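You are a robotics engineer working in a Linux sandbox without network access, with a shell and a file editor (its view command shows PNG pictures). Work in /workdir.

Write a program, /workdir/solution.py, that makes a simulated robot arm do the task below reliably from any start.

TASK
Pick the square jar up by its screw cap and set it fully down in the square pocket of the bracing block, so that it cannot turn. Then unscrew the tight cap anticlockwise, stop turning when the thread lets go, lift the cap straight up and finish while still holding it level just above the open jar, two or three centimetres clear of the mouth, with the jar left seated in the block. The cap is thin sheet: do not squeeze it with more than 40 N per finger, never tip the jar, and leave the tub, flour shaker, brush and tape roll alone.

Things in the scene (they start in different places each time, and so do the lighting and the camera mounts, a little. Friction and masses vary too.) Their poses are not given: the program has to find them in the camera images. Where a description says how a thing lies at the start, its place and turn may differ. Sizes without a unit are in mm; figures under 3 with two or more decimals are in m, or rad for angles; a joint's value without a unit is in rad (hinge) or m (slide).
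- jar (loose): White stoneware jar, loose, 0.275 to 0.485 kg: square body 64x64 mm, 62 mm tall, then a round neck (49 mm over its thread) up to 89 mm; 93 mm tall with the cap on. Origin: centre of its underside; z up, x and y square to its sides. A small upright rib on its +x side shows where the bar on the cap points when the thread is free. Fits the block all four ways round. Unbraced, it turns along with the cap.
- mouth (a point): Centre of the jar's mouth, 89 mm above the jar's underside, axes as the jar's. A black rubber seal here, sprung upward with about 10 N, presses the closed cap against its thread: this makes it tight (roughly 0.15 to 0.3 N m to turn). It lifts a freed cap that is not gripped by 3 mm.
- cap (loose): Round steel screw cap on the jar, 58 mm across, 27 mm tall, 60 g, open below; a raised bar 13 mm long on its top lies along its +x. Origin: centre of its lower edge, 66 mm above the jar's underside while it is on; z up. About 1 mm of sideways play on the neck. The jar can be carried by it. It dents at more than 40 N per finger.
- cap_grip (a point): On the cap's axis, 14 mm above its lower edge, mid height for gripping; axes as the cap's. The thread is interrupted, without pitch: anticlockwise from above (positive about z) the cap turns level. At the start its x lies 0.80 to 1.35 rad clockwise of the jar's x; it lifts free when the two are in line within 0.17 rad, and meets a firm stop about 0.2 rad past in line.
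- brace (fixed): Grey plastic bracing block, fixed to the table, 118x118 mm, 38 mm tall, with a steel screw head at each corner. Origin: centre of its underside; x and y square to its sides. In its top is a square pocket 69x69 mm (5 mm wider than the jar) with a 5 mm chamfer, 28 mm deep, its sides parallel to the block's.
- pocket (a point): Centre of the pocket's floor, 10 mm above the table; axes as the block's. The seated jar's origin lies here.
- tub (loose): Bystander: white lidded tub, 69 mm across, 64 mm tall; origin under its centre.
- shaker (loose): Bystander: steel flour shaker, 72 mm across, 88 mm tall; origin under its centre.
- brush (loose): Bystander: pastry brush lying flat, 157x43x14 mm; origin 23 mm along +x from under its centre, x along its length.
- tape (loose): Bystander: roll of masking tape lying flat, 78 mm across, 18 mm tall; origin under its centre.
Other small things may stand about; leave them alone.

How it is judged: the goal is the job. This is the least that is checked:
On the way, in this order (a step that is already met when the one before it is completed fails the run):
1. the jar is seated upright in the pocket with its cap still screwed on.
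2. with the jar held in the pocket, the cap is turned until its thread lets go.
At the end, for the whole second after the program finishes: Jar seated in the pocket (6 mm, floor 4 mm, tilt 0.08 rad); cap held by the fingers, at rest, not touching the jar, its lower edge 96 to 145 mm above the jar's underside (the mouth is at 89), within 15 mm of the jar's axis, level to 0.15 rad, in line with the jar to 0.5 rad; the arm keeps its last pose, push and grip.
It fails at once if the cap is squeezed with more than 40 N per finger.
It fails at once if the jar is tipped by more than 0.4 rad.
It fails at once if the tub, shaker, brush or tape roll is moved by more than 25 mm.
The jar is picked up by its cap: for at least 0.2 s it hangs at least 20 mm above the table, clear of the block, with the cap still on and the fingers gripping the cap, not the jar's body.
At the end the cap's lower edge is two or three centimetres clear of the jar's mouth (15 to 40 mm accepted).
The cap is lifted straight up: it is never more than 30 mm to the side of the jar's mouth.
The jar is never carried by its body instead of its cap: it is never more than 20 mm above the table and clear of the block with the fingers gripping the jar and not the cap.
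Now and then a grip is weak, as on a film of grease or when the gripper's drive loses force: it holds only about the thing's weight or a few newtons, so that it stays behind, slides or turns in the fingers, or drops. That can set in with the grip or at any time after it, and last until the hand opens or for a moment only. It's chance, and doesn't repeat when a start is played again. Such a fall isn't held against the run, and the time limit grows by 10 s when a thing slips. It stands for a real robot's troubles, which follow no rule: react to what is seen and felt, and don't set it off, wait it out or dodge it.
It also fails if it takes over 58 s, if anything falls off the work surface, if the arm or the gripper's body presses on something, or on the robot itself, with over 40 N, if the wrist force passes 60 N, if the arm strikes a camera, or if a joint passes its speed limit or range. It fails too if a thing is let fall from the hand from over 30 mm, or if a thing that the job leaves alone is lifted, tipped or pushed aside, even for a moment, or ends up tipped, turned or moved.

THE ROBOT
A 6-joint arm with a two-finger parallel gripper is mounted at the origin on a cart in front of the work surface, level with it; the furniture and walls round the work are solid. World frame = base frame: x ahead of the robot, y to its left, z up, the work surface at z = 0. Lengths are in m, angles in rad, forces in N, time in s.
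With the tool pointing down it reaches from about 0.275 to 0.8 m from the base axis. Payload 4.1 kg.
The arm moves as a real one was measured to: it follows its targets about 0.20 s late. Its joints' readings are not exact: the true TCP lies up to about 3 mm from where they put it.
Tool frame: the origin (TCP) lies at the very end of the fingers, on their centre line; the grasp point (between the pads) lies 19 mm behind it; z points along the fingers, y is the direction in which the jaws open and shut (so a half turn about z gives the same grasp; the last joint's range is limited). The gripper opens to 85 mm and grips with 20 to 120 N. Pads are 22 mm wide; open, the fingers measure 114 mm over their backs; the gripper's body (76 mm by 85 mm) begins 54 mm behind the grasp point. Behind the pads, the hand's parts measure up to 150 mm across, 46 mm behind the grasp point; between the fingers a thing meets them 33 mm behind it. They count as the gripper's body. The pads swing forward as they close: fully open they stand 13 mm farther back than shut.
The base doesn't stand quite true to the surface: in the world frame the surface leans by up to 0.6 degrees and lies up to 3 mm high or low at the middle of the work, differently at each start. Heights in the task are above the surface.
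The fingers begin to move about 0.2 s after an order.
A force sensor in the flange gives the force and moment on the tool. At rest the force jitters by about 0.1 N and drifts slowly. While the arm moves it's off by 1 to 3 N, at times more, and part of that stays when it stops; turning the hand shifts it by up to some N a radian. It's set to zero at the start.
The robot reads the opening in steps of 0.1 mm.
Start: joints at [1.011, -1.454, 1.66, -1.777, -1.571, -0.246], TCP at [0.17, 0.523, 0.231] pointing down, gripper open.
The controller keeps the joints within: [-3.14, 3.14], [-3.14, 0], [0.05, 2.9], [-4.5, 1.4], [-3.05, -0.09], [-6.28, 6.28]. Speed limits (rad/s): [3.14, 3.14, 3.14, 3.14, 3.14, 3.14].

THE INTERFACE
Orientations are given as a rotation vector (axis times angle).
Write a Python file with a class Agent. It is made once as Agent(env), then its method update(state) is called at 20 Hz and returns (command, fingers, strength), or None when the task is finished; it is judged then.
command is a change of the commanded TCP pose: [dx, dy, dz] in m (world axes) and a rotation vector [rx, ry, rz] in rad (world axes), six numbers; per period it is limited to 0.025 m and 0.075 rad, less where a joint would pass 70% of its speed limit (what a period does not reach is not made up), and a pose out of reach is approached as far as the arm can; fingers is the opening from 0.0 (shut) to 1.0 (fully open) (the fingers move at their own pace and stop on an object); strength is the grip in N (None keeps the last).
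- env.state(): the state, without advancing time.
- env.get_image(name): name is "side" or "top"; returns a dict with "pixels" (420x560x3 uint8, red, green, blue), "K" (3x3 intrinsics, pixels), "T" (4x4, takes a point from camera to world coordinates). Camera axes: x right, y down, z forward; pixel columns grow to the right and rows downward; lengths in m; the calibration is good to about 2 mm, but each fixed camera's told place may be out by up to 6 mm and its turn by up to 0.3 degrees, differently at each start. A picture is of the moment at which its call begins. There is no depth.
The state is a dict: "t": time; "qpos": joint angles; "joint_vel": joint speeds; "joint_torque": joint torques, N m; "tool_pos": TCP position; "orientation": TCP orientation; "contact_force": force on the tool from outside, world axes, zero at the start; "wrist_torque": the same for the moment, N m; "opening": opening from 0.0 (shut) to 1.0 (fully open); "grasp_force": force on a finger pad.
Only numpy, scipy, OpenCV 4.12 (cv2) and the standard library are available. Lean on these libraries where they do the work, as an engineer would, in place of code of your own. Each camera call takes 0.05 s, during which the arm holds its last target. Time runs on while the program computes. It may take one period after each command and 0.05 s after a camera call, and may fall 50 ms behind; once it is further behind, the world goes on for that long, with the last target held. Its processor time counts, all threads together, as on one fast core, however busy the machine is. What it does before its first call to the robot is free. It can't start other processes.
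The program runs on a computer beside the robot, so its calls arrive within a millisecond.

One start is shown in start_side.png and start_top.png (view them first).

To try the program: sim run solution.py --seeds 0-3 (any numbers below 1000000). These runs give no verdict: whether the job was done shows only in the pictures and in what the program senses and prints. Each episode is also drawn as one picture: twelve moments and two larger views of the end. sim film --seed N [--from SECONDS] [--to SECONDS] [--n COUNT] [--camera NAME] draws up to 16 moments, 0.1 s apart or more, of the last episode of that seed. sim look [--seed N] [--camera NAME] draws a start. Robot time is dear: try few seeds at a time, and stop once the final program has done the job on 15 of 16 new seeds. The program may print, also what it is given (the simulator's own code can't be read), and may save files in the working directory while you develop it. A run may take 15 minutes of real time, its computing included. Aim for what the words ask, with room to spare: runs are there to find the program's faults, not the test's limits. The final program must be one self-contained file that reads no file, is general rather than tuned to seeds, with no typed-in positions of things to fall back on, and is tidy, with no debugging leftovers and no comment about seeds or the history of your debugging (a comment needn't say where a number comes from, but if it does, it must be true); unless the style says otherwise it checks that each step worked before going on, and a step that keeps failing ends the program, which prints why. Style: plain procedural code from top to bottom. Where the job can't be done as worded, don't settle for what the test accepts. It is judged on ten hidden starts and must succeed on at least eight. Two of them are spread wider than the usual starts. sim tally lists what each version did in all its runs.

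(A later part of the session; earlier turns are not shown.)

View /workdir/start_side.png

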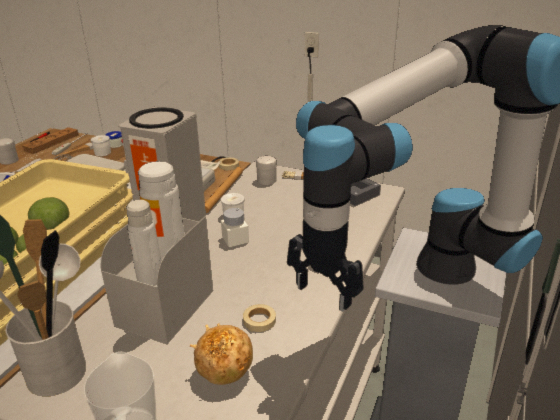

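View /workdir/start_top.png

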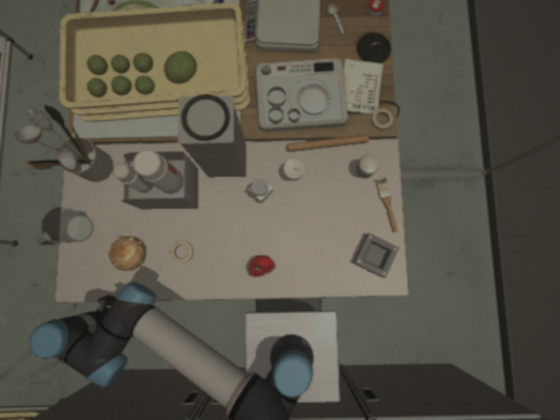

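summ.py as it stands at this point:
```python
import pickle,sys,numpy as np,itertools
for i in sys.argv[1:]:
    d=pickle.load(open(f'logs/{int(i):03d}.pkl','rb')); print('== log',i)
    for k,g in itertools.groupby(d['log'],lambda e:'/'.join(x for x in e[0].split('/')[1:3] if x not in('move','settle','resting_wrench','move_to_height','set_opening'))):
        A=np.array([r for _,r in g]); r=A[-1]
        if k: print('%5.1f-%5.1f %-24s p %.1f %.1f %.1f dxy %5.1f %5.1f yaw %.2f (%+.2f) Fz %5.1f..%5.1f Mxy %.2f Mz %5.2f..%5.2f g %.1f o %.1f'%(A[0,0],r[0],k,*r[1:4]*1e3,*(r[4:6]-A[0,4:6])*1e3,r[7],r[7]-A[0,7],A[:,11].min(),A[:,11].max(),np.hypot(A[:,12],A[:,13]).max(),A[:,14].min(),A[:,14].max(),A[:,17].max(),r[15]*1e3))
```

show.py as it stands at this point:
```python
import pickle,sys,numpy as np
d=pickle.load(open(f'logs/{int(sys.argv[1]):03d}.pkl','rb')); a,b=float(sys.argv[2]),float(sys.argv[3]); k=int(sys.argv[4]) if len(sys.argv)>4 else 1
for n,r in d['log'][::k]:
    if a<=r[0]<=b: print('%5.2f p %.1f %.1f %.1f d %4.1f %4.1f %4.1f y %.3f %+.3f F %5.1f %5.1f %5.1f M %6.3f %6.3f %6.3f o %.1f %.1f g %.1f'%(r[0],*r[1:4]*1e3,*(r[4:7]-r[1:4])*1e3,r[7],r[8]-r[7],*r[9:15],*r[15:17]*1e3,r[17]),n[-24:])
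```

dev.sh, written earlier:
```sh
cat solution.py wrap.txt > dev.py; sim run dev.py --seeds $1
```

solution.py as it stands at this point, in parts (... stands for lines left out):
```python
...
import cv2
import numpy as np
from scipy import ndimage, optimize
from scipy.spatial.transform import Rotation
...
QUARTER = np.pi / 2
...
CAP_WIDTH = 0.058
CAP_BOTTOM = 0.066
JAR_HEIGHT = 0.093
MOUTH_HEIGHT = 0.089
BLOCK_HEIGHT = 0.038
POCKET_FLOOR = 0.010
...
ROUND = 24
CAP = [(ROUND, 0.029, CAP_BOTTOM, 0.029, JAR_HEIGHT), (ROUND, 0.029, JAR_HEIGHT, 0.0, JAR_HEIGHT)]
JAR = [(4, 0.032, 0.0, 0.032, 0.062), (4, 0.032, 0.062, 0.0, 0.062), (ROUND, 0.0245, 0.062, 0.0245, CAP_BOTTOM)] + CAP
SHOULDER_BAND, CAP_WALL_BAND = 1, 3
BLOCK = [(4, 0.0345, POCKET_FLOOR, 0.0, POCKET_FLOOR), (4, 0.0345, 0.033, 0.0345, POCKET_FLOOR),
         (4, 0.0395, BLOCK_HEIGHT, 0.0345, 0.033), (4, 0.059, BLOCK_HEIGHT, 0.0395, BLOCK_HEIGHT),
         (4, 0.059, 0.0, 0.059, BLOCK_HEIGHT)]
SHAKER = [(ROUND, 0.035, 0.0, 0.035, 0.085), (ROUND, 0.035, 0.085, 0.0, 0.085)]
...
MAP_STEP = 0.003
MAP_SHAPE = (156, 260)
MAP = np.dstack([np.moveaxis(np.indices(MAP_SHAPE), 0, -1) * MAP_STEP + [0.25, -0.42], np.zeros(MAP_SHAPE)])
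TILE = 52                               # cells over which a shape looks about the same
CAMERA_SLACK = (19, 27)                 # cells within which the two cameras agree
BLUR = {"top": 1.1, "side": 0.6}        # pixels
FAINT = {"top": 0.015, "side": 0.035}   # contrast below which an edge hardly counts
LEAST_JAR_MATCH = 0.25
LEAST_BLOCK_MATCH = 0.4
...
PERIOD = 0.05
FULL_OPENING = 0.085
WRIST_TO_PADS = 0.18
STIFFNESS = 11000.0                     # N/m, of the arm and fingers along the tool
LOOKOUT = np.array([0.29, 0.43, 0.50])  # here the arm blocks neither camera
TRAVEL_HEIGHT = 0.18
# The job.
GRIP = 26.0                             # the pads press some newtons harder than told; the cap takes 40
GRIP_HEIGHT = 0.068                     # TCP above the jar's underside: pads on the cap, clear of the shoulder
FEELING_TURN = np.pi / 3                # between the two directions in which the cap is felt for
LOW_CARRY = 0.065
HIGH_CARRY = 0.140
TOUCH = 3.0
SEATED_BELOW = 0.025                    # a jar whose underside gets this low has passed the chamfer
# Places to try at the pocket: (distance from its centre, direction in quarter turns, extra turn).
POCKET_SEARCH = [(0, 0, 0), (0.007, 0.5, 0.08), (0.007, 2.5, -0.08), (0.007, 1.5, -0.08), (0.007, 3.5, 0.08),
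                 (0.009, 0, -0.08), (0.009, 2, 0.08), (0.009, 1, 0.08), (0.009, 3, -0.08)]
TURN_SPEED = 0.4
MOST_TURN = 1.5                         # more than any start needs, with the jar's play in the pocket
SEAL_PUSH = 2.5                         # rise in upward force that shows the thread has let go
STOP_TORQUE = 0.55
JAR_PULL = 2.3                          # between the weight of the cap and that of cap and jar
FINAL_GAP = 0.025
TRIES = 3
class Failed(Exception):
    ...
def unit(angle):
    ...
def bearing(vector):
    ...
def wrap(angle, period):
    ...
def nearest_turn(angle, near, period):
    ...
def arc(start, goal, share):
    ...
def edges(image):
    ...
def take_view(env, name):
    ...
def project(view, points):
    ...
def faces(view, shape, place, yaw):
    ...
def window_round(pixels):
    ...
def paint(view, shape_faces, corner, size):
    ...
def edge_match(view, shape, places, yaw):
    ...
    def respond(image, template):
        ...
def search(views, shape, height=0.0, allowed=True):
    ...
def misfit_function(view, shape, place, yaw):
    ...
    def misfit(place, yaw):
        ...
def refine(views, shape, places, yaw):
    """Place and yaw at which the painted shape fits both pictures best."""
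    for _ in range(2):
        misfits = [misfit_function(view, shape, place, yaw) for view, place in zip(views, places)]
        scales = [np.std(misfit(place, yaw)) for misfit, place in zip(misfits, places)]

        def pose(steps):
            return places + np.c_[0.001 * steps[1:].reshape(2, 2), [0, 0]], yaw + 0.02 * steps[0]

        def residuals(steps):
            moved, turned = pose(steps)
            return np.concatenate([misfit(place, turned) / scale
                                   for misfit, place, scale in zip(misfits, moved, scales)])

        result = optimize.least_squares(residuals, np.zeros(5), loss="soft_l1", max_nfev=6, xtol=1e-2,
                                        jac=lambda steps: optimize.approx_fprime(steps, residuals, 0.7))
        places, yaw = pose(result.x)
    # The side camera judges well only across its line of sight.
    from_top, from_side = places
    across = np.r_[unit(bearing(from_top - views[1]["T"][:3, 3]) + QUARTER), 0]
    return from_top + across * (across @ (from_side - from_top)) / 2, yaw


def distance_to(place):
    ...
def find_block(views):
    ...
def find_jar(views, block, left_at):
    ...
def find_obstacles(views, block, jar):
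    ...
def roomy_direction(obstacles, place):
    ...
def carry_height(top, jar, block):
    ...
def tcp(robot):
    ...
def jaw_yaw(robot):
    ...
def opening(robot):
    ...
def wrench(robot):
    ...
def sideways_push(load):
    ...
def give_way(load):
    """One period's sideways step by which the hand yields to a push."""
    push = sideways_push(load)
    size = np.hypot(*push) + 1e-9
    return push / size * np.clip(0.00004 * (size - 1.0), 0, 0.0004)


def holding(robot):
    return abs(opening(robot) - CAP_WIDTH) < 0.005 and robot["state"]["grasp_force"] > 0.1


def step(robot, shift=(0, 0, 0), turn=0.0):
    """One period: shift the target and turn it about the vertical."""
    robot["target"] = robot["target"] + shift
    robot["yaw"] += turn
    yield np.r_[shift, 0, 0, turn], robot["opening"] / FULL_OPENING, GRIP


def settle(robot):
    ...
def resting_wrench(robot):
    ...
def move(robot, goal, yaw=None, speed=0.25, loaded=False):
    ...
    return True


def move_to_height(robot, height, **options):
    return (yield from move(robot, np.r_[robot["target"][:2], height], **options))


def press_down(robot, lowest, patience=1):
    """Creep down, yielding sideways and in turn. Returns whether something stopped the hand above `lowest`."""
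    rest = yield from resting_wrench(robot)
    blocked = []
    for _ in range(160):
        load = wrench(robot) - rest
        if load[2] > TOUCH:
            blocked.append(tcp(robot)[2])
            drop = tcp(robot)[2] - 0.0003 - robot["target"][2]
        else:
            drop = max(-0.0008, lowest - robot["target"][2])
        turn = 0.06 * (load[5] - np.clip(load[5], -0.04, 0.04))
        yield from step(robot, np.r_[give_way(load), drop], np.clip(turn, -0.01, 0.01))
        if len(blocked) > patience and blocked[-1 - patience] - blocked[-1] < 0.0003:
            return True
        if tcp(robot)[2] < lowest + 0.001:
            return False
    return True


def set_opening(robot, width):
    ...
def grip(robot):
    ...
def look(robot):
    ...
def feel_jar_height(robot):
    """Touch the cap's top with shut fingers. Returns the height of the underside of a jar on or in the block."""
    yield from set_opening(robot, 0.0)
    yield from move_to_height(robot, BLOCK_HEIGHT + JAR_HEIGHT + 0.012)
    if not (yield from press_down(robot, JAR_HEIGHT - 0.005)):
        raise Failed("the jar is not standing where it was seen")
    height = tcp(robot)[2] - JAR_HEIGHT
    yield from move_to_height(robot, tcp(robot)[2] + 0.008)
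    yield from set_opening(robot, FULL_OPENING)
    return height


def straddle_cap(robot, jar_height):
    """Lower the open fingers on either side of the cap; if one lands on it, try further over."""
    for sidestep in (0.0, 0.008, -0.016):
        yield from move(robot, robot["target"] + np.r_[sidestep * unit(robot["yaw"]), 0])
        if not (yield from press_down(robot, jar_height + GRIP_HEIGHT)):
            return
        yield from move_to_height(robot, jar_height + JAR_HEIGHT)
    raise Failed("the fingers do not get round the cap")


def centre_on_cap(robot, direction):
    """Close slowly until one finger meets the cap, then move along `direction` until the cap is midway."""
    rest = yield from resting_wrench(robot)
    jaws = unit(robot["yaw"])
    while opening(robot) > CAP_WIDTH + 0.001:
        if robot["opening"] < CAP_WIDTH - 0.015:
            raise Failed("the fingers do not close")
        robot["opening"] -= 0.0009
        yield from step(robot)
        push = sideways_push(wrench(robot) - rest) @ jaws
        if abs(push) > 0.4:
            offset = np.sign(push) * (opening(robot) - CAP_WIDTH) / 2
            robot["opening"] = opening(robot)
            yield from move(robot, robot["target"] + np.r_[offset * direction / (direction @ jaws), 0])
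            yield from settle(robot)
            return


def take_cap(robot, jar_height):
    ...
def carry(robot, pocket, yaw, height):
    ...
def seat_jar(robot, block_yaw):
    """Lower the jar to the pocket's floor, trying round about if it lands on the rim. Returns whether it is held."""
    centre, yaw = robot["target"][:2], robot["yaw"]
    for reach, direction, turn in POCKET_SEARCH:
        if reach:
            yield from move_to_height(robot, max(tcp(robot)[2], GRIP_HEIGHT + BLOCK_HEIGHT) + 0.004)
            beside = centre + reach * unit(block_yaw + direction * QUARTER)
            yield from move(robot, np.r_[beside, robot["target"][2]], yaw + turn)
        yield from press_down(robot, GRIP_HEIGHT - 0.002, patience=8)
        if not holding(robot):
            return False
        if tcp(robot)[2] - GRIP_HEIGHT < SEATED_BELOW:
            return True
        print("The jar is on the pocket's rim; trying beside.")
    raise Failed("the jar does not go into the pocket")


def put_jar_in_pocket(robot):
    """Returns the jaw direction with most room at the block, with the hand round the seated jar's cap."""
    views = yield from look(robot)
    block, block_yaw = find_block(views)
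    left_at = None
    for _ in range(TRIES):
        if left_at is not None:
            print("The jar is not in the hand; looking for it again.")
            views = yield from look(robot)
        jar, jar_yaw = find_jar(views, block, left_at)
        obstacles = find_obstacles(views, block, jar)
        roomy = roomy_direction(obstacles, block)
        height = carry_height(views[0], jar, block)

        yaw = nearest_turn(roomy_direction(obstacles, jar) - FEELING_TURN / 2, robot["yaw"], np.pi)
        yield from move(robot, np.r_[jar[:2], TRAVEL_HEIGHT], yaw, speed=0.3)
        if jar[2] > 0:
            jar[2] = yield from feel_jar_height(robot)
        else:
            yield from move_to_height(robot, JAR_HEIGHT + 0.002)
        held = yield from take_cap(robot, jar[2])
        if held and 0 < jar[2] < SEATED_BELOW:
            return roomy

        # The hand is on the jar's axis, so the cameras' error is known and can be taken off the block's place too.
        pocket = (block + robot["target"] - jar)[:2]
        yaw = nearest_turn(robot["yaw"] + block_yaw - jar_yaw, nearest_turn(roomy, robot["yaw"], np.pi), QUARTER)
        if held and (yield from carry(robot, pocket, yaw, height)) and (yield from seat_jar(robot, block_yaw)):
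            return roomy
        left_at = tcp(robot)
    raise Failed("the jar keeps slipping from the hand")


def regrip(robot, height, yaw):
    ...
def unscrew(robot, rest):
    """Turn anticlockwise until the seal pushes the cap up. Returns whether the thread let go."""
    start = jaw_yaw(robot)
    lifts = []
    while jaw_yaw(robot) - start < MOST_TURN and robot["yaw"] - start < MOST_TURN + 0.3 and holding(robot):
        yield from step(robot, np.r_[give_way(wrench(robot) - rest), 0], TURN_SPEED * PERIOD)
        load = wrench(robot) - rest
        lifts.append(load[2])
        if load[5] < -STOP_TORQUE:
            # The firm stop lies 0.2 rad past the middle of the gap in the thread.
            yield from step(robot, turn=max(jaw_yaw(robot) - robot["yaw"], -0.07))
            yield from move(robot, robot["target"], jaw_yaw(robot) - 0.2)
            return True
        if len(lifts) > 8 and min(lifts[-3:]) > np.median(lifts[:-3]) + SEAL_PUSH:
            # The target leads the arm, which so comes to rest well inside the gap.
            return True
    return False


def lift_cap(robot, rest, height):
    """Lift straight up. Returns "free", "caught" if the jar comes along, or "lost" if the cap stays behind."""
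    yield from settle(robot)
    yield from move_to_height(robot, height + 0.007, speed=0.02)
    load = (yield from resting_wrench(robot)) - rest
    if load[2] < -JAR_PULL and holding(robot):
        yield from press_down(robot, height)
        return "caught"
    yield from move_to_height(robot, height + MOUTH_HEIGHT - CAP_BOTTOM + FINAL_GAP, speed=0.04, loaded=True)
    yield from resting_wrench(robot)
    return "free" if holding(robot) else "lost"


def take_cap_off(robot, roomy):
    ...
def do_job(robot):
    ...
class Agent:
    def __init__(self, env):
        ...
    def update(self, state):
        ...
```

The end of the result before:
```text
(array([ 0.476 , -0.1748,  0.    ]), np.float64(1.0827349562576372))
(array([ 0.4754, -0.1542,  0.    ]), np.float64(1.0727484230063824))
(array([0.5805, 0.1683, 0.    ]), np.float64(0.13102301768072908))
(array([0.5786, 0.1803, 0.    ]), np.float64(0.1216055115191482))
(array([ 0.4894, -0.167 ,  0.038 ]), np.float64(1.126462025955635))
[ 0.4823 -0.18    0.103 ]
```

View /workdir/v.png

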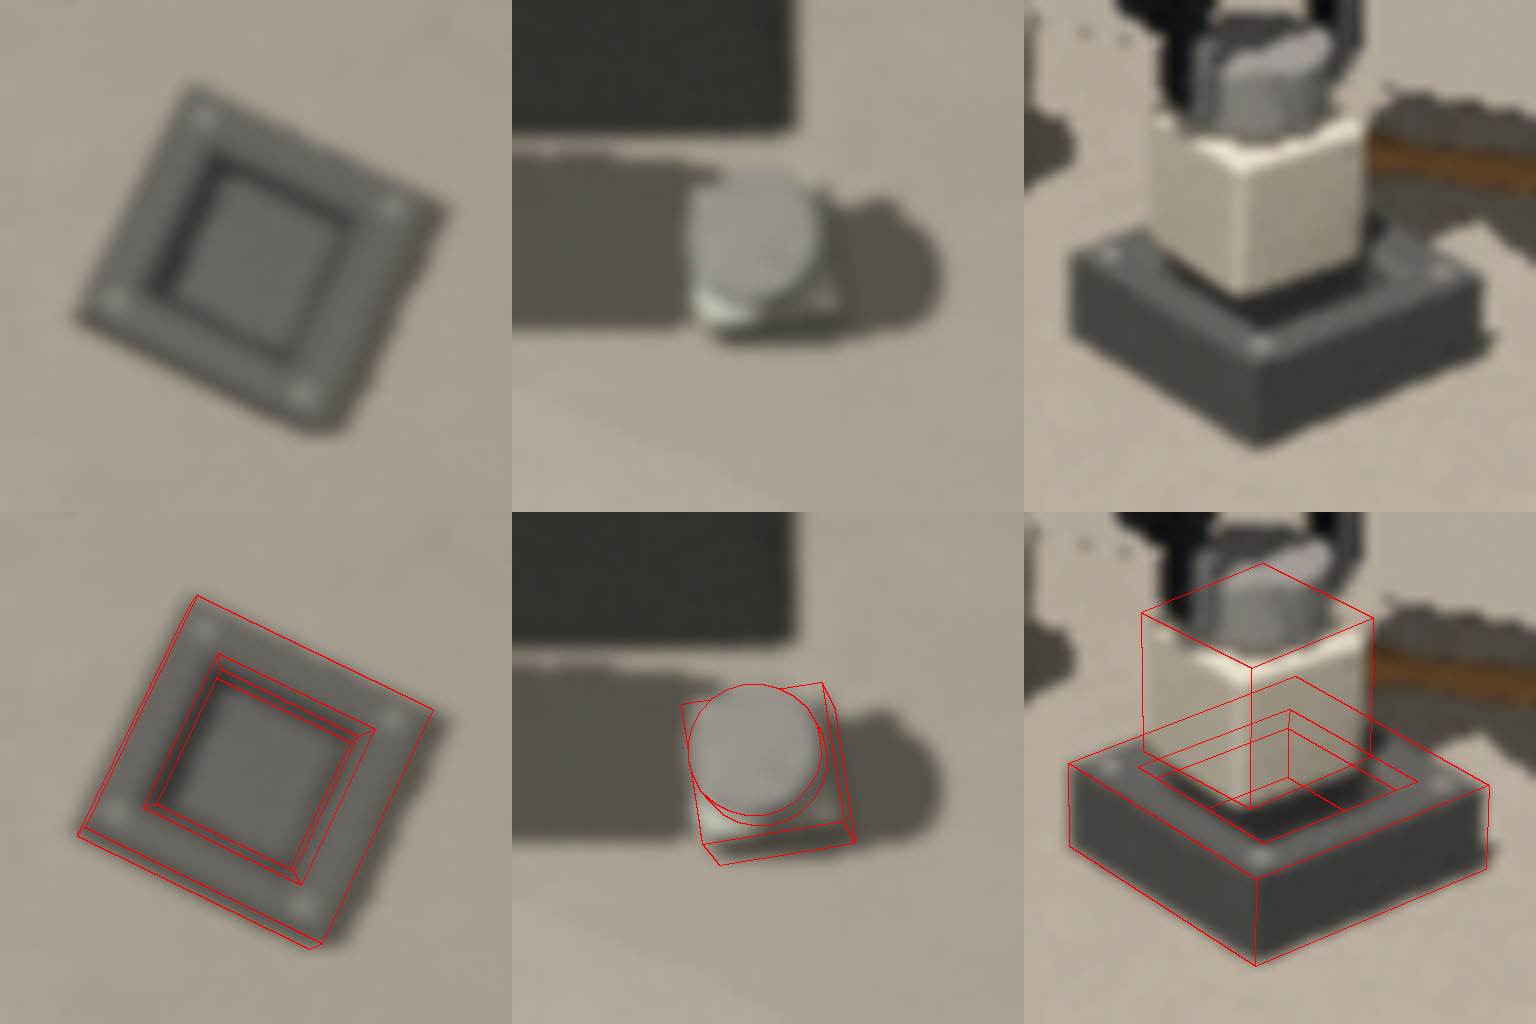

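```bash
cd /workdir; python3 - <<'E'
s=open('solution.py').read()
def rep(a,b):
    global s
    assert a in s, a
    s=s.replace(a,b)
a=s.index("# Places to try at the pocket"); b=s.index("TURN_SPEED")
s=s[:a]+'''# Places to try at the pocket, along its sides, and with what extra turn. The chamfer catches some 6 mm either way.
POCKET_SEARCH = ([(0.008 * x, 0.008 * y, 0) for x, y in
                  ((0, 0), (0, 1), (0, -1), (1, 0), (-1, 0), (1, 1), (-1, -1), (1, -1), (-1, 1))]
                 + [(0, 0, 0.2), (0, 0, -0.2)])
'''+s[b:]
rep('''    # The side camera judges well only across its line of sight.
    from_top, from_side = places
    across = np.r_[unit(bearing(from_top - views[1]["T"][:3, 3]) + QUARTER), 0]
    return from_top + across * (across @ (from_side - from_top)) / 2, yaw
''','''    # The side camera counts as much as the top one across its line of sight, and less along it.
    from_top, from_side = places
    along = np.r_[unit(bearing(from_top - views[1]["T"][:3, 3])), 0]
    return (from_top + from_side) / 2 - 0.25 * along * (along @ (from_side - from_top)), yaw
''')
rep('''def press_down(robot, lowest, patience=1):''','''def press_down(robot, rest, lowest, patience=1):''')
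rep('''    rest = yield from resting_wrench(robot)
    blocked = []''','''    blocked = []''')
rep('''    if not (yield from press_down(robot, JAR_HEIGHT - 0.005)):''','''    rest = yield from resting_wrench(robot)
    if not (yield from press_down(robot, rest, JAR_HEIGHT - 0.005)):''')
rep('''        if not (yield from press_down(robot, jar_height + GRIP_HEIGHT)):''','''        rest = yield from resting_wrench(robot)
        if not (yield from press_down(robot, rest, jar_height + GRIP_HEIGHT)):''')
rep("press_down(robot, height)","press_down(robot, rest, height)")
rep('''    for reach, direction, turn in POCKET_SEARCH:
        if reach:
            yield from move_to_height(robot, max(tcp(robot)[2], GRIP_HEIGHT + BLOCK_HEIGHT) + 0.004)
            beside = centre + reach * unit(block_yaw + direction * QUARTER)
            yield from move(robot, np.r_[beside, robot["target"][2]], yaw + turn)
        yield from press_down(robot, GRIP_HEIGHT - 0.002, patience=8)
''','''    rest = yield from resting_wrench(robot)
    for x, y, turn in POCKET_SEARCH:
        if x or y or turn:
            yield from move_to_height(robot, max(tcp(robot)[2], GRIP_HEIGHT + BLOCK_HEIGHT - 0.002) + 0.004)
            beside = centre + x * unit(block_yaw) + y * unit(block_yaw + QUARTER)
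            yield from move(robot, np.r_[beside, robot["target"][2]], yaw + turn)
        yield from press_down(robot, rest, GRIP_HEIGHT - 0.002, patience=8)
''')
open('solution.py','w').write(s)
E
sh dev.sh 2; python3 summ.py 4 | tail -n +8; python3 show.py 4 19.3 24 2
```

```text
seed 2: ran (31.07 s, 1.07 s of it while the program computed)
  peaks (forces smoothed over 0.04 s; joint_speed as a share of its limit): {'wrist_N': 9.76, 'joint_speed': 0.4}
  printed:
    log 4
    search 0.76
    refine (array([ 0.4775, -0.1693,  0.    ]), np.float64(1.0817728772177497))
    search 0.5
    refine (array([0.5802, 0.1719, 0.    ]), np.float64(0.0972164327490382))
    search 0.6
    roomy_direction 1.2301107100536326
    carry_height 0.14
    roomy_direction 2.6677030345329427
    The cap is off and held above the jar.
seed 2 drawn, picture: /workdir/pics/film_22_2.png
1 run
 13.4- 17.6 carry                    p 472.9 -173.5 148.1 dxy -102.6 -341.2 yaw 1.03 (+0.98) Fz  -5.5..  3.7 Mxy 0.20 Mz -0.01.. 0.06 g 28.7 o 57.0
 17.7- 18.1 seat_jar                 p 472.6 -173.3 127.9 dxy   0.0   0.0 yaw 1.03 (+0.00) Fz  -4.9.. -2.9 Mxy 0.05 Mz  0.02.. 0.05 g 28.5 o 57.0
 18.2- 22.1 seat_jar/press_down      p 473.1 -173.6 74.9 dxy  -0.3   0.2 yaw 1.03 (+0.00) Fz  -4.1.. 11.4 Mxy 0.56 Mz  0.02.. 0.06 g 29.6 o 57.0
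 22.1- 23.4 regrip                   p 472.5 -173.3 75.0 dxy   0.0   0.0 yaw 0.63 (-0.40) Fz  -0.6..  8.9 Mxy 0.28 Mz  0.01.. 0.04 g 29.5 o 74.0
 23.5- 23.9 regrip/grip              p 472.6 -173.3 75.2 dxy   0.0   0.0 yaw 0.63 (-0.00) Fz   0.3..  6.9 Mxy 0.42 Mz  0.02.. 0.05 g 31.4 o 56.7
 23.9- 24.4 regrip                   p 472.6 -173.3 75.3 dxy   0.0   0.0 yaw 0.63 (-0.00) Fz   0.8..  4.0 Mxy 0.20 Mz  0.02.. 0.05 g 31.2 o 56.7
 24.4- 27.0 unscrew                  p 472.6 -173.7 75.5 dxy  -0.1  -0.3 yaw 1.59 (+0.96) Fz  -1.0..  3.3 Mxy 0.43 Mz -0.07.. 0.04 g 31.2 o 56.7
 27.1- 29.6 lift_cap                 p 472.4 -173.6 122.8 dxy   0.0   0.0 yaw 1.69 (+0.08) Fz  -1.7..  7.3 Mxy 0.35 Mz -0.03.. 0.06 g 31.5 o 56.7
19.37 p 472.6 -173.3 111.6 d  0.2 -0.1 -3.6 y 1.034 -0.000 F  -0.4   3.0  -3.2 M -0.050  0.007  0.032 o 57.0 0.0 g 28.5 cket/seat_jar/press_down
19.47 p 472.6 -173.3 110.0 d  0.2 -0.1 -3.6 y 1.034 -0.000 F   0.0   3.3  -3.0 M -0.038  0.014  0.027 o 57.0 0.0 g 28.5 cket/seat_jar/press_down
19.57 p 472.6 -173.3 108.4 d  0.2 -0.1 -3.6 y 1.034 +0.000 F  -0.9   3.3  -3.6 M -0.034 -0.016  0.044 o 57.0 0.0 g 28.5 cket/seat_jar/press_down
19.67 p 472.6 -173.3 106.8 d  0.2 -0.1 -3.6 y 1.034 +0.000 F  -0.7   2.8  -3.0 M -0.050 -0.015  0.031 o 57.0 0.0 g 28.5 cket/seat_jar/press_down
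19.77 p 472.6 -173.3 105.2 d  0.2 -0.1 -3.6 y 1.034 +0.000 F  -0.1   3.2  -2.9 M -0.044 -0.020  0.047 o 57.0 0.0 g 28.5 cket/seat_jar/press_down
19.87 p 472.6 -173.3 103.6 d  0.2 -0.1 -3.6 y 1.034 +0.000 F  -1.0   3.5  -3.5 M -0.036 -0.015  0.040 o 57.0 0.0 g 28.5 cket/seat_jar/press_down
19.97 p 472.6 -173.3 102.0 d  0.2 -0.1 -3.6 y 1.034 +0.000 F  -0.5   3.5  -4.0 M -0.062 -0.004  0.046 o 57.0 0.0 g 28.5 cket/seat_jar/press_down
20.07 p 472.6 -173.3 100.4 d  0.2 -0.1 -3.6 y 1.034 +0.000 F  -0.6   3.1  -3.1 M -0.051 -0.013  0.021 o 57.0 0.0 g 28.5 cket/seat_jar/press_down
20.17 p 472.6 -173.3 98.8 d  0.2 -0.1 -3.6 y 1.034 -0.000 F  -1.1   2.7  -3.3 M -0.033 -0.022  0.051 o 57.0 0.0 g 28.5 cket/seat_jar/press_down
20.27 p 472.6 -173.3 97.2 d  0.2 -0.1 -3.6 y 1.034 -0.000 F  -0.8   3.5  -3.9 M -0.044 -0.012  0.041 o 57.0 0.0 g 28.5 cket/seat_jar/press_down
20.37 p 472.6 -173.3 95.6 d  0.2 -0.1 -3.6 y 1.034 -0.000 F  -1.2   2.9  -3.7 M -0.031 -0.011  0.025 o 57.0 0.0 g 28.5 cket/seat_jar/press_down
20.47 p 472.6 -173.3 94.0 d  0.2 -0.1 -3.6 y 1.034 +0.000 F  -0.7   3.4  -3.2 M -0.035 -0.008  0.028 o 57.0 0.0 g 28.5 cket/seat_jar/press_down
20.57 p 472.6 -173.3 92.4 d  0.2 -0.1 -3.6 y 1.034 -0.000 F  -0.6   2.8  -4.1 M -0.028 -0.014  0.042 o 57.0 0.0 g 28.5 cket/seat_jar/press_down
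20.67 p 472.6 -173.3 90.8 d  0.2 -0.1 -3.6 y 1.034 +0.000 F  -0.2   3.2  -3.2 M -0.030 -0.006  0.031 o 57.0 0.0 g 28.5 cket/seat_jar/press_down
20.77 p 472.6 -173.4 89.2 d  0.2 -0.1 -3.6 y 1.034 +0.000 F  -0.3   3.3  -3.1 M -0.045 -0.003  0.015 o 57.0 0.0 g 28.5 cket/seat_jar/press_down
20.87 p 472.6 -173.3 87.6 d  0.2 -0.1 -3.6 y 1.034 +0.000 F  -0.8   2.1  -3.3 M -0.038  0.003  0.048 o 57.0 0.0 g 28.5 cket/seat_jar/press_down
20.97 p 472.6 -173.3 86.0 d  0.2 -0.1 -3.6 y 1.034 +0.000 F  -0.2   2.7  -2.9 M -0.035 -0.004  0.016 o 57.0 0.0 g 28.5 cket/seat_jar/press_down
21.07 p 472.6 -173.3 84.4 d  0.2 -0.1 -3.6 y 1.034 -0.000 F  -0.7   4.0  -3.0 M -0.029  0.008  0.042 o 57.0 0.0 g 28.5 cket/seat_jar/press_down
21.17 p 472.6 -173.3 82.8 d  0.2 -0.1 -3.6 y 1.034 -0.000 F  -0.9   3.1  -2.7 M -0.051 -0.006  0.036 o 57.0 0.0 g 28.5 cket/seat_jar/press_down
21.27 p 472.6 -173.3 81.2 d  0.2 -0.1 -3.6 y 1.034 -0.000 F  -1.1   3.4  -3.2 M -0.040 -0.012  0.043 o 57.0 0.0 g 28.5 cket/seat_jar/press_down
21.37 p 472.6 -173.3 79.6 d  0.2 -0.1 -3.6 y 1.034 +0.000 F  -0.9   3.3  -3.4 M -0.040  0.007  0.034 o 57.0 0.0 g 28.5 cket/seat_jar/press_down
21.47 p 472.6 -173.3 78.0 d  0.2 -0.1 -3.6 y 1.034 -0.000 F  -1.0   3.0  -3.2 M -0.033 -0.027  0.043 o 57.0 0.0 g 28.5 cket/seat_jar/press_down
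21.57 p 472.6 -173.3 76.4 d  0.2 -0.1 -3.6 y 1.034 +0.000 F  -0.7   2.8  -3.2 M -0.025 -0.010  0.046 o 57.0 0.0 g 28.5 cket/seat_jar/press_down
21.67 p 472.9 -173.5 75.2 d -0.2  0.1 -0.3 y 1.034 -0.000 F  -2.9   4.2  10.4 M  0.235  0.444  0.032 o 57.0 0.0 g 29.5 cket/seat_jar/press_down
21.77 p 473.1 -173.7 74.3 d -0.5  0.3 -0.3 y 1.034 -0.000 F  -2.2   4.0  10.2 M  0.223  0.369  0.023 o 57.0 0.0 g 29.6 cket/seat_jar/press_down
21.87 p 473.1 -173.7 74.6 d -0.6  0.4 -0.3 y 1.034 -0.000 F  -1.8   3.6   9.6 M  0.165  0.315  0.032 o 57.0 0.0 g 29.6 cket/seat_jar/press_down
21.97 p 473.1 -173.6 74.7 d -0.6  0.4 -0.3 y 1.034 -0.000 F  -1.3   2.9   9.5 M  0.058  0.092  0.039 o 57.0 0.0 g 29.6 cket/seat_jar/press_down
22.07 p 473.1 -173.6 74.9 d -0.6  0.4 -0.3 y 1.034 -0.000 F   0.1   2.3   9.1 M -0.038 -0.084  0.019 o 57.0 0.0 g 29.6 cket/seat_jar/press_down
22.17 p 473.0 -173.6 75.1 d -0.5  0.3 -0.5 y 1.034 -0.000 F   0.1   2.4   8.7 M -0.110 -0.187  0.024 o 57.0 74.0 g 29.5 p_off/regrip/set_opening
22.27 p 473.0 -173.6 75.2 d -0.5  0.4 -0.6 y 1.034 -0.000 F   0.5   2.7   8.5 M -0.118 -0.251  0.033 o 57.0 74.0 g 29.5 p_off/regrip/set_opening
22.37 p 472.7 -173.4 74.9 d -0.2  0.1 -0.3 y 1.034 -0.000 F  -0.2   2.7   0.3 M -0.011  0.018  0.042 o 62.7 74.0 g 0.0 p_off/regrip/set_opening
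22.47 p 472.5 -173.3 74.6 d -0.0  0.0 -0.0 y 1.034 -0.011 F  -0.2   2.4  -0.1 M -0.027 -0.012  0.033 o 73.8 74.0 g 0.0 take_cap_off/regrip/move
22.57 p 472.5 -173.3 74.6 d -0.0 -0.0  0.1 y 1.033 -0.086 F  -0.4   2.2   0.1 M -0.041  0.008  0.043 o 74.0 74.0 g 0.0 take_cap_off/regrip/move
22.67 p 472.5 -173.3 74.6 d -0.0  0.0  0.2 y 1.013 -0.181 F  -0.7   2.7   0.0 M -0.025  0.015  0.025 o 74.0 74.0 g 0.0 take_cap_off/regrip/move
22.77 p 472.5 -173.3 74.7 d -0.0 -0.0  0.2 y 0.954 -0.237 F  -1.7   2.3   0.4 M -0.034  0.007  0.031 o 74.0 74.0 g 0.0 take_cap_off/regrip/move
22.87 p 472.5 -173.3 74.8 d -0.0  0.0  0.2 y 0.863 -0.221 F  -0.3   2.5   0.4 M -0.024  0.007  0.009 o 74.0 74.0 g 0.0 take_cap_off/regrip/move
22.97 p 472.5 -173.3 74.9 d -0.0 -0.0  0.1 y 0.765 -0.135 F  -1.2   2.3  -0.6 M -0.047  0.008  0.045 o 74.0 74.0 g 0.0 ip/resting_wrench/settle
23.07 p 472.5 -173.3 74.9 d -0.0 -0.0  0.1 y 0.691 -0.061 F  -0.6   2.7  -0.1 M -0.012 -0.000  0.024 o 74.0 74.0 g 0.0 ip/resting_wrench/settle
23.17 p 472.5 -173.3 75.0 d -0.0  0.0  0.0 y 0.655 -0.025 F  -0.0   1.7   0.4 M -0.027 -0.013  0.018 o 74.0 74.0 g 0.0 ip/resting_wrench/settle
23.27 p 472.5 -173.3 75.0 d  0.0 -0.0  0.0 y 0.640 -0.009 F   0.2   2.2   0.3 M -0.014 -0.002  0.032 o 74.0 74.0 g 0.0 ff/regrip/resting_wrench
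23.37 p 472.5 -173.3 75.0 d -0.0 -0.0 -0.0 y 0.634 -0.004 F  -0.2   2.7   1.1 M -0.032 -0.007  0.043 o 74.0 74.0 g 0.0 ff/regrip/resting_wrench
23.47 p 472.5 -173.3 75.0 d -0.0 -0.0 -0.0 y 0.631 -0.001 F  -0.4   2.2   0.3 M -0.022  0.009  0.028 o 74.0 0.0 g 0.0 take_cap_off/regrip/grip
23.57 p 472.5 -173.3 75.0 d -0.0 -0.0 -0.0 y 0.631 -0.001 F  -0.2   1.7   0.6 M -0.027 -0.013  0.021 o 74.0 0.0 g 0.0 take_cap_off/regrip/grip
23.67 p 472.5 -173.3 75.0 d -0.0 -0.0 -0.0 y 0.630 -0.000 F  -0.6   2.2   0.5 M -0.038 -0.004  0.031 o 74.0 0.0 g 0.0 take_cap_off/regrip/grip
23.77 p 472.5 -173.3 75.0 d -0.0 -0.0  0.0 y 0.630 -0.000 F  -0.5   2.4   0.7 M -0.023  0.009  0.024 o 61.2 0.0 g 0.0 take_cap_off/regrip/grip
23.87 p 472.6 -173.3 75.2 d -0.1  0.1 -0.2 y 0.630 -0.000 F  -0.7   2.3   3.9 M  0.052  0.107  0.033 o 56.7 0.0 g 31.2 take_cap_off/regrip/grip
23.97 p 472.6 -173.4 75.2 d -0.1  0.1 -0.2 y 0.630 -0.000 F  -0.8   2.5   3.6 M  0.050  0.126  0.025 o 56.7 0.0 g 31.2 ff/regrip/resting_wrench
```

```bash
cd /workdir; cat solution.py wrap.txt > dev.py; cat >> dev.py <<'E'

def seat_jar(robot, block_yaw):
    centre, yaw = robot["target"][:2], robot["yaw"]
    yield from move_to_height(robot, 0.107)
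    rest = yield from resting_wrench(robot)
    U = np.array([unit(block_yaw), unit(block_yaw + QUARTER)])
    for x, y, turn in [(3,0,0),(-3,0,0),(0,3,0),(0,-3,0),(6,0,0),(-6,0,0),(0,6,0),(0,-6,0),(0,0,.12),(0,0,-.12)]:
        yield from move(robot, np.r_[centre + np.array([x, y]) @ U * 1e-3, 0.107], yaw + turn)
        r = yield from press_down(robot, rest, 0.093, patience=8)
        print(x, y, turn, 'blocked' if r else 'in', 't %.1f z %.1f' % (robot['state']['t'], tcp(robot)[2] * 1e3), U @ (tcp(robot)[:2] - centre) * 1e3, round(robot['yaw'] - yaw, 3), wrench(robot) - rest)
        yield from move_to_height(robot, 0.107)
    raise Failed('probe over')
E
sim run dev.py --seeds 2
```

```text
seed 2: ran (33.28 s, 0.88 s of it while the program computed)
  peaks (forces smoothed over 0.04 s; joint_speed as a share of its limit): {'wrist_N': 8.7, 'joint_speed': 0.4}
  printed:
    log 5
    search 0.76
    refine (array([ 0.4775, -0.1693,  0.    ]), np.float64(1.0817728772177497))
    search 0.5
    refine (array([0.5802, 0.1719, 0.    ]), np.float64(0.0972164327490382))
    search 0.6
    roomy_direction 1.2301107100536326
    carry_height 0.14
    roomy_direction 2.6677030345329427
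    3 0 0 blocked t 19.3 z 102.8 [ 2.8536 -0.239 ] 0.0 [-0.7269 -0.5552  7.2839 -0.0259  0.0195  0.0423]
    -3 0 0 in t 20.7 z 94.0 [-2.9536  0.2347] 0.0 [-0.6862 -0.3004 -1.1054 -0.0031 -0.0119 -0.005 ]
    0 3 0 blocked t 22.1 z 102.2 [-0.0718  2.5854] 0.0 [ 0.6027 -1.3597  7.2222 -0.1273 -0.0461 -0.0161]
    0 -3 0 in t 23.5 z 94.0 [ 0.0406 -2.7594] 0.0 [-0.2125 -0.5148 -0.2389 -0.0024  0.0003 -0.0089]
    6 0 0 blocked t 24.9 z 102.9 [ 5.8384 -0.2877] 0.0 [-0.0549 -1.2767  7.469  -0.0584 -0.1274  0.0158]
    -6 0 0 blocked t 26.2 z 102.8 [-5.9467 -0.2569] 0.0 [ 0.615   0.018   7.7107 -0.0014 -0.0357 -0.0013]
    0 6 0 blocked t 27.6 z 102.4 [-0.0959  5.4753] 0.0 [ 0.1191 -1.2847  6.894  -0.135  -0.0376  0.0125]
    0 -6 0 blocked t 28.9 z 102.8 [-0.049  -6.1618] 0.0 [-0.8683 -0.134   7.197  -0.0113  0.0411  0.0117]
    0 0 0.12 blocked t 30.2 z 103.2 [-0.0194 -0.1309] 0.12 [-0.4166 -0.0595  8.5349 -0.0241 -0.1342 -0.0115]
    0 0 -0.12 blocked t 31.7 z 102.3 [-0.325  -0.5027] -0.12 [ 0.6345 -1.1512  6.9526 -0.1578  0.0189  0.0275]
    Stopped at 31.9 s: probe over.
seed 2 drawn, picture: /workdir/pics/film_23_2.png
1 run
```

```bash
cd /workdir; python3 - <<'E'
s=open('solution.py').read()
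def rep(a,b):
    global s
    assert a in s, a
    s=s.replace(a,b)
a=s.index("# Places to try at the pocket"); b=s.index("TURN_SPEED")
s=s[:a]+'''LEAN = 0.08                             # dips a corner of the jar some 3 mm into the pocket
POCKET_PLAY = 0.0025
'''+s[b:]
rep("# a jar whose underside gets this low has passed the chamfer","# a jar whose underside gets this low is in the pocket")
rep('''def step(robot, shift=(0, 0, 0), turn=0.0):
    """One period: shift the target and turn it about the vertical."""''','''def step(robot, shift=(0, 0, 0), turn=0.0, tilt=(0, 0)):
    """One period: shift the target, turn it about the vertical and tilt it about x and y."""''')
rep("np.r_[shift, 0, 0, turn]","np.r_[shift, tilt, turn]")
rep('''def holding(robot):''','''def give_way_in_turn(load):
    """One period's turn by which the hand yields to a moment about the vertical."""
    return np.clip(0.08 * (load[5] - np.clip(load[5], -0.03, 0.03)), -0.008, 0.008)


def holding(robot):''')
rep('''        turn = 0.06 * (load[5] - np.clip(load[5], -0.04, 0.04))
        yield from step(robot, np.r_[give_way(load), drop], np.clip(turn, -0.01, 0.01))
''','''        yield from step(robot, np.r_[give_way(load), drop], give_way_in_turn(load))
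''')
a=s.index("def seat_jar"); b=s.index("def put_jar_in_pocket")
s=s[:a]+'''def lean(robot, direction, angle, shift):
    """Lean the held jar about its underside, top towards `direction`, and shift it."""
    shift = shift + np.r_[angle * GRIP_HEIGHT * unit(direction), 0]
    for _ in range(10):
        yield from step(robot, shift / 10, tilt=angle / 10 * unit(direction + QUARTER))


def slide_into_corner(robot, rest, direction):
    """Slide until the jar presses lightly on both walls of a corner, and let them square it up."""
    walls = unit(direction + np.array([-0.5, 0.5]) * QUARTER)
    start = robot["target"][:2]
    touching = 0
    while touching < 16 and (walls @ (robot["target"][:2] - start)).max() < 0.022 and holding(robot):
        load = wrench(robot) - rest
        felt = walls @ sideways_push(load) < -2.0
        lead = walls @ (robot["target"] - tcp(robot))[:2]
        yield from step(robot, np.r_[np.where(felt, 0.0002 - lead, 0.0004) @ walls, 0], give_way_in_turn(load))
        touching += felt.all()


def feel_for_pocket(robot, centre, direction):
    """Dip one corner of the jar into the pocket to find its walls, and end upright over its middle."""
    yield from lean(robot, direction, LEAN, np.r_[centre - 0.009 * unit(direction) - robot["target"][:2], 0])
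    rest = yield from resting_wrench(robot)
    yield from press_down(robot, rest, GRIP_HEIGHT + SEATED_BELOW)
    yield from move_to_height(robot, tcp(robot)[2] + 0.001)
    yield from settle(robot)
    yaw = robot["yaw"]
    yield from slide_into_corner(robot, rest, direction)
    yield from lean(robot, direction + robot["yaw"] - yaw, -LEAN, np.r_[-np.sqrt(2) * POCKET_PLAY * unit(direction), 0.001])


def seat_jar(robot, block_yaw):
    """Lower the jar to the pocket's floor. Returns whether the hand still has it."""
    centre = robot["target"][:2]
    seated_below = GRIP_HEIGHT + SEATED_BELOW
    for attempt in range(TRIES + 1):
        if attempt:
            print("The jar is on the pocket's rim; feeling for the walls.")
            # Stopped well below the rim, the jar has slid in the fingers and may be in the pocket after all.
            on_rim = tcp(robot)[2] > GRIP_HEIGHT + BLOCK_HEIGHT - 0.005
            yield from move_to_height(robot, tcp(robot)[2] + (0.007 if on_rim else 0.035))
            yield from feel_for_pocket(robot, centre, block_yaw + QUARTER * (0.5, 2.5, 1.5)[attempt - 1])
            seated_below = robot["target"][2] - 0.015
        rest = yield from resting_wrench(robot)
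        yield from press_down(robot, rest, GRIP_HEIGHT - 0.002, patience=6)
        if not holding(robot):
            return False
        if tcp(robot)[2] < seated_below:
            return True
    raise Failed("the jar does not go into the pocket")


'''+s[b:]
open('solution.py','w').write(s)
E
cat > probe.txt <<'E'

def seat_jar(robot, block_yaw):
    centre, yaw = robot["target"][:2], robot["yaw"]
    U = np.array([unit(block_yaw), unit(block_yaw + QUARTER)])
    for k, (x, y, turn) in enumerate([(3,0,0),(-5,3,.1),(2,-6,-.1),(-6,-6,.05),(0,0,-.15)]):
        c = centre + np.array([x, y]) @ U * 1e-3
        yield from move(robot, np.r_[c, 0.110], yaw + turn)
        yield from feel_for_pocket(robot, c, block_yaw + QUARTER * (k + .5))
        rest = yield from resting_wrench(robot)
        r = yield from press_down(robot, rest, 0.096, patience=6)
        print(x, y, turn, 'blocked' if r else 'in', 't %.1f z %.1f' % (robot['state']['t'], tcp(robot)[2] * 1e3), U @ (tcp(robot)[:2] - centre) * 1e3, round(robot['yaw'] - yaw, 3), Rotation.from_rotvec(robot['state']['orientation']).apply([0,0,1]))
        yield from move_to_height(robot, 0.110)
    raise Failed('probe over')
E
cat solution.py wrap.txt probe.txt > dev.py; sim run dev.py --seeds 2 | grep -v -e search -e refine -e roomy; python3 show.py 6 19 25 2
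```

```text
seed 2: ran (49.38 s, 1.02 s of it while the program computed)
  peaks (forces smoothed over 0.04 s; joint_speed as a share of its limit): {'wrist_N': 7.21, 'joint_speed': 0.4}
  printed:
    log 6
    carry_height 0.14
    3 0 0 in t 23.8 z 96.5 [-0.6975  1.111 ] -0.034 [-0.0009  0.0005 -1.    ]
    -5 3 0.1 blocked t 29.4 z 102.3 [-0.2241 -1.2682] 0.036 [ 0.0004 -0.0005 -1.    ]
    2 -6 -0.1 in t 36.1 z 97.0 [-1.7229 -1.8417] -0.025 [-0.0011  0.0005 -1.    ]
    -6 -6 0.05 blocked t 42.1 z 103.0 [-7.036  -1.8391] -0.007 [ 0.0003 -0.0003 -1.    ]
    0 0 -0.15 blocked t 47.8 z 103.2 [-3.7766 -2.7787] -0.112 [ 0.0003 -0.0004 -1.    ]
    Stopped at 48.0 s: probe over.
seed 2 drawn, picture: /workdir/pics/film_24_2.png
1 run
19.02 p 475.1 -174.1 109.0 d  0.1 -0.1 -3.0 y 1.033 +0.002 F  -1.1   3.5  -3.6 M  0.160  0.045  0.040 o 57.0 0.0 g 28.5 el_for_pocket/press_down
19.12 p 475.1 -174.1 107.7 d  0.2 -0.1 -3.3 y 1.033 +0.002 F  -0.7   3.2  -3.2 M  0.156  0.070  0.058 o 57.0 0.0 g 28.5 el_for_pocket/press_down
19.23 p 475.1 -174.1 106.3 d  0.2 -0.1 -3.5 y 1.033 +0.002 F  -0.7   3.4  -3.0 M  0.161  0.066  0.038 o 57.0 0.0 g 28.5 el_for_pocket/press_down
19.32 p 475.1 -174.1 104.7 d  0.2 -0.1 -3.5 y 1.033 +0.002 F  -0.8   3.6  -3.0 M  0.152  0.071  0.035 o 57.0 0.0 g 28.5 el_for_pocket/press_down
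19.43 p 475.1 -174.1 103.2 d  0.1 -0.1 -3.6 y 1.033 +0.002 F  -1.3   3.3  -0.5 M  0.198  0.148  0.030 o 57.0 0.0 g 28.8 el_for_pocket/press_down
19.52 p 475.3 -174.3 102.0 d -0.1  0.1 -0.3 y 1.033 +0.002 F  -2.2   3.1   4.3 M  0.036  0.265  0.015 o 57.0 0.0 g 29.2 el_for_pocket/press_down
19.62 p 475.4 -174.4 101.7 d -0.1  0.1 -0.3 y 1.033 +0.001 F  -2.3   3.0   2.9 M  0.059  0.082  0.022 o 57.0 0.0 g 29.1 el_for_pocket/press_down
19.73 p 475.4 -174.3 101.7 d -0.2  0.1  0.7 y 1.032 +0.001 F  -2.0   3.0   3.2 M  0.075  0.065  0.046 o 57.0 0.0 g 29.1 cket/move_to_height/move
19.82 p 475.3 -174.3 101.8 d -0.1  0.1  0.9 y 1.032 +0.001 F  -1.0   3.5   1.6 M  0.168 -0.161  0.051 o 57.0 0.0 g 29.0 r/feel_for_pocket/settle
19.93 p 475.3 -174.2 102.2 d -0.3  0.5  0.5 y 1.032 +0.001 F  -0.8   3.7  -0.3 M  0.180 -0.224  0.065 o 57.0 0.0 g 28.8 pocket/slide_into_corner
20.02 p 475.3 -174.2 102.5 d -0.6  1.5  0.2 y 1.032 +0.002 F  -0.4   3.6  -0.2 M  0.172 -0.212  0.038 o 57.0 0.0 g 28.8 pocket/slide_into_corner
20.12 p 475.1 -173.7 102.7 d -0.7  2.2  0.1 y 1.032 +0.002 F  -0.4   2.9  -0.7 M  0.063 -0.218  0.046 o 57.0 0.0 g 28.8 pocket/slide_into_corner
20.23 p 474.9 -173.0 102.7 d -0.8  2.5 -0.0 y 1.032 +0.002 F  -0.5   3.2  -0.8 M -0.040 -0.154  0.023 o 57.0 0.0 g 28.8 pocket/slide_into_corner
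20.32 p 474.6 -172.0 102.8 d -0.8  2.6 -0.0 y 1.032 +0.000 F  -0.6   2.3  -0.2 M -0.017 -0.119  0.005 o 57.0 0.0 g 28.8 pocket/slide_into_corner
20.43 p 474.2 -170.9 102.7 d -0.8  2.6 -0.0 y 1.031 +0.000 F  -0.8   2.5  -0.3 M -0.002 -0.104  0.012 o 57.0 0.0 g 28.8 pocket/slide_into_corner
20.52 p 473.9 -169.8 102.7 d  0.7  1.8  0.0 y 1.031 +0.001 F   0.9   2.6  -4.0 M  0.066 -0.392  0.066 o 57.0 0.0 g 28.6 pocket/slide_into_corner
20.62 p 473.5 -168.7 102.4 d  0.8  1.7  0.3 y 1.031 +0.001 F  -1.3   2.7  -4.2 M  0.065  0.191  0.008 o 57.0 0.0 g 28.6 pocket/slide_into_corner
20.73 p 473.8 -168.2 102.5 d -0.7  0.6  0.2 y 1.030 -0.011 F  -1.4   1.2  -3.6 M -0.487  0.447 -0.086 o 57.0 0.0 g 28.6 pocket/slide_into_corner
20.82 p 473.6 -167.9 102.5 d -1.2  0.8  0.2 y 1.028 -0.021 F  -2.0   0.9  -3.5 M -0.495  0.314 -0.047 o 57.0 0.0 g 28.6 pocket/slide_into_corner
20.93 p 473.1 -167.6 102.4 d -1.3  0.9  0.3 y 1.020 -0.023 F  -1.1   1.9  -3.2 M -0.294  0.199 -0.044 o 57.0 0.0 g 28.6 pocket/slide_into_corner
21.02 p 472.4 -167.2 102.5 d -1.4  1.0  0.2 y 1.009 -0.013 F  -0.6   2.4  -3.1 M -0.386  0.258  0.046 o 57.0 0.0 g 28.6 pocket/slide_into_corner
21.12 p 471.8 -166.9 102.5 d -1.5  1.0  0.2 y 1.001 -0.005 F  -1.1   1.0  -3.3 M -0.566  0.294  0.053 o 57.0 0.0 g 28.6 pocket/slide_into_corner
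21.23 p 471.1 -166.5 102.5 d -1.5  1.0  0.2 y 0.997 -0.001 F  -2.0   0.8  -3.3 M -0.611  0.301  0.064 o 57.0 0.0 g 28.6 pocket/slide_into_corner
21.32 p 470.4 -166.2 102.5 d -1.5  1.0  0.2 y 0.995 +0.002 F  -0.6   0.8  -3.1 M -0.662  0.182  0.083 o 57.0 0.0 g 28.6 pocket/slide_into_corner
21.43 p 469.8 -165.8 102.6 d -0.1  0.3  0.1 y 0.995 +0.005 F   0.2   1.0  -3.4 M -0.573 -0.110  0.106 o 57.0 0.0 g 28.6 pocket/slide_into_corner
21.52 p 469.6 -165.7 102.6 d -0.1  0.3  0.1 y 0.996 +0.010 F   0.3   0.8  -3.5 M -0.538 -0.169  0.114 o 57.0 0.0 g 28.6 pocket/slide_into_corner
21.62 p 469.5 -165.6 102.6 d -0.1  0.3  0.1 y 0.998 +0.012 F   0.6   1.1  -3.5 M -0.498 -0.203  0.095 o 57.0 0.0 g 28.6 pocket/slide_into_corner
21.73 p 469.5 -165.6 102.6 d -0.1  0.3  0.1 y 1.002 +0.008 F   0.8   1.0  -3.3 M -0.472 -0.259  0.038 o 57.0 0.0 g 28.6 pocket/slide_into_corner
21.82 p 469.4 -165.5 102.6 d -0.1  0.3  0.1 y 1.005 +0.005 F   1.1   0.4  -3.3 M -0.501 -0.308  0.012 o 57.0 0.0 g 28.7 pocket/slide_into_corner
21.93 p 469.4 -165.5 102.6 d -0.1  0.3  0.1 y 1.007 -0.000 F   0.9   0.5  -3.4 M -0.525 -0.314 -0.007 o 57.0 0.0 g 28.7 pocket/slide_into_corner
22.02 p 469.4 -165.4 102.6 d -0.1  0.3  0.1 y 1.007 -0.005 F   0.9  -0.1  -3.1 M -0.552 -0.329 -0.026 o 57.0 0.0 g 28.7 pocket/slide_into_corner
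22.12 p 469.3 -165.3 102.6 d -0.1  0.3  0.1 y 1.005 -0.005 F   1.1   0.4  -2.9 M -0.604 -0.301  0.014 o 57.0 0.0 g 28.7 pocket/slide_into_corner
22.23 p 469.3 -165.3 102.6 d  0.5 -1.5  0.3 y 1.002 -0.002 F   1.2   0.3  -3.1 M -0.639 -0.299  0.061 o 57.0 0.0 g 28.6 jar/feel_for_pocket/lean
22.32 p 469.3 -165.6 102.6 d  0.9 -3.0  0.5 y 1.000 -0.000 F   0.7   0.6  -3.2 M -0.552 -0.259  0.102 o 57.0 0.0 g 28.6 jar/feel_for_pocket/lean
22.43 p 469.6 -166.5 102.7 d  1.1 -3.7  0.6 y 1.000 +0.000 F   0.3   1.0  -4.0 M -0.298 -0.326  0.106 o 57.0 0.0 g 28.6 jar/feel_for_pocket/lean
22.52 p 470.0 -167.9 102.8 d  1.2 -4.1  0.7 y 1.000 +0.000 F   0.5   2.6  -3.9 M -0.048 -0.333  0.094 o 57.0 0.0 g 28.7 jar/feel_for_pocket/lean
22.62 p 470.5 -169.5 103.0 d  1.2 -4.2  0.7 y 1.000 +0.000 F   0.0   2.3  -3.3 M -0.007 -0.174  0.051 o 57.0 0.0 g 28.7 jar/feel_for_pocket/lean
22.73 p 470.9 -171.2 103.1 d  0.8 -2.5  0.6 y 1.000 +0.000 F  -0.8   3.4  -3.0 M  0.002 -0.028  0.033 o 57.0 0.0 g 28.7 ar/resting_wrench/settle
22.82 p 471.2 -172.6 103.3 d  0.4 -1.1  0.4 y 1.000 +0.000 F  -0.2   3.4  -3.5 M -0.042 -0.006  0.021 o 57.0 0.0 g 28.7 ar/resting_wrench/settle
22.93 p 471.4 -173.2 103.4 d  0.3 -0.5  0.3 y 1.000 +0.000 F  -0.6   3.3  -3.6 M -0.059 -0.002  0.048 o 57.0 0.0 g 28.7 /seat_jar/resting_wrench
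23.02 p 471.5 -173.5 103.4 d  0.2 -0.2  0.3 y 1.000 +0.000 F  -0.8   3.6  -3.0 M -0.029 -0.008  0.039 o 57.0 0.0 g 28.7 /seat_jar/resting_wrench
23.12 p 471.5 -173.6 103.4 d  0.2 -0.2 -0.5 y 1.000 +0.000 F  -1.1   3.5  -2.5 M -0.037 -0.027  0.032 o 57.0 0.0 g 28.7 cket/seat_jar/press_down
23.23 p 471.5 -173.6 103.4 d  0.2 -0.1 -2.1 y 1.000 +0.000 F  -0.6   3.5  -2.7 M -0.021 -0.013  0.043 o 57.0 0.0 g 28.7 cket/seat_jar/press_down
23.32 p 471.5 -173.6 102.7 d  0.1 -0.1 -3.0 y 1.000 +0.000 F  -0.9   3.5  -3.2 M -0.038 -0.018  0.053 o 57.0 0.0 g 28.7 cket/seat_jar/press_down
23.43 p 471.5 -173.6 101.5 d  0.2 -0.1 -3.4 y 1.000 -0.000 F  -1.0   3.0  -2.8 M -0.025 -0.005  0.038 o 57.0 0.0 g 28.7 cket/seat_jar/press_down
23.52 p 471.5 -173.6 100.0 d  0.2 -0.1 -3.5 y 1.000 -0.000 F  -1.3   2.9  -2.6 M -0.028 -0.026  0.029 o 57.0 0.0 g 28.7 cket/seat_jar/press_down
23.62 p 471.5 -173.6 98.5 d  0.2 -0.1 -2.5 y 1.000 -0.000 F  -0.4   3.3  -3.2 M -0.048 -0.013  0.038 o 57.0 0.0 g 28.7 cket/seat_jar/press_down
23.73 p 471.5 -173.6 97.0 d  0.2 -0.1 -1.0 y 1.000 -0.000 F  -1.0   2.7  -3.1 M -0.027 -0.000  0.029 o 57.0 0.0 g 28.7 cket/seat_jar/press_down
23.82 p 471.5 -173.6 96.2 d  0.2 -0.2  4.7 y 1.000 -0.000 F  -1.0   2.6  -2.8 M -0.030 -0.033  0.039 o 57.0 0.0 g 28.7 _jar/move_to_height/move
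23.93 p 471.4 -173.5 96.6 d  0.3 -0.2 11.9 y 1.000 -0.000 F  -1.2   2.5  -3.7 M -0.043 -0.011  0.029 o 57.0 0.0 g 28.7 _jar/move_to_height/move
24.02 p 471.4 -173.5 100.3 d -0.4 -0.6  9.7 y 1.000 +0.021 F  -1.3   3.0  -4.2 M -0.044 -0.002  0.053 o 57.0 0.0 g 28.7 _in_pocket/seat_jar/move
24.12 p 471.5 -173.7 105.2 d -3.1 -2.4  4.8 y 1.003 +0.111 F   0.5   3.4  -3.0 M -0.027 -0.036  0.029 o 57.0 0.0 g 28.7 _in_pocket/seat_jar/move
24.23 p 470.7 -174.3 107.9 d -2.6 -2.1  2.1 y 1.032 +0.102 F   0.4   2.9  -2.5 M -0.023 -0.025  0.039 o 57.0 0.0 g 28.7 jar/feel_for_pocket/lean
24.32 p 469.3 -175.3 109.1 d -0.5 -0.9  0.9 y 1.082 +0.052 F  -0.7   3.2  -3.3 M -0.064  0.010  0.032 o 57.0 0.0 g 28.7 jar/feel_for_pocket/lean
24.43 p 468.6 -175.8 109.5 d  0.9 -0.1  0.5 y 1.112 +0.022 F  -1.0   3.1  -3.4 M -0.069  0.013  0.046 o 57.0 0.0 g 28.7 jar/feel_for_pocket/lean
24.52 p 468.7 -175.9 109.6 d  1.4  0.2  0.4 y 1.126 +0.009 F  -0.9   2.8  -3.7 M -0.063  0.054  0.015 o 57.0 0.0 g 28.7 jar/feel_for_pocket/lean
24.62 p 469.2 -175.8 109.7 d  1.7  0.3  0.3 y 1.131 +0.003 F  -0.2   3.1  -3.2 M -0.061  0.070  0.024 o 57.0 0.0 g 28.7 jar/feel_for_pocket/lean
24.73 p 469.8 -175.7 109.7 d  1.4  0.2  0.3 y 1.134 +0.001 F  -0.9   2.8  -3.8 M -0.078  0.124  0.047 o 57.0 0.0 g 28.7 et/resting_wrench/settle
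24.82 p 470.4 -175.5 109.7 d  0.8  0.1  0.3 y 1.135 -0.000 F  -1.4   3.2  -3.4 M -0.104  0.130  0.049 o 57.0 0.0 g 28.7 et/resting_wrench/settle
24.93 p 470.7 -175.4 109.7 d  0.5 -0.0  0.3 y 1.135 -0.001 F  -0.8   3.1  -3.2 M -0.084  0.178  0.042 o 57.0 0.0 g 28.7 or_pocket/resting_wrench
```

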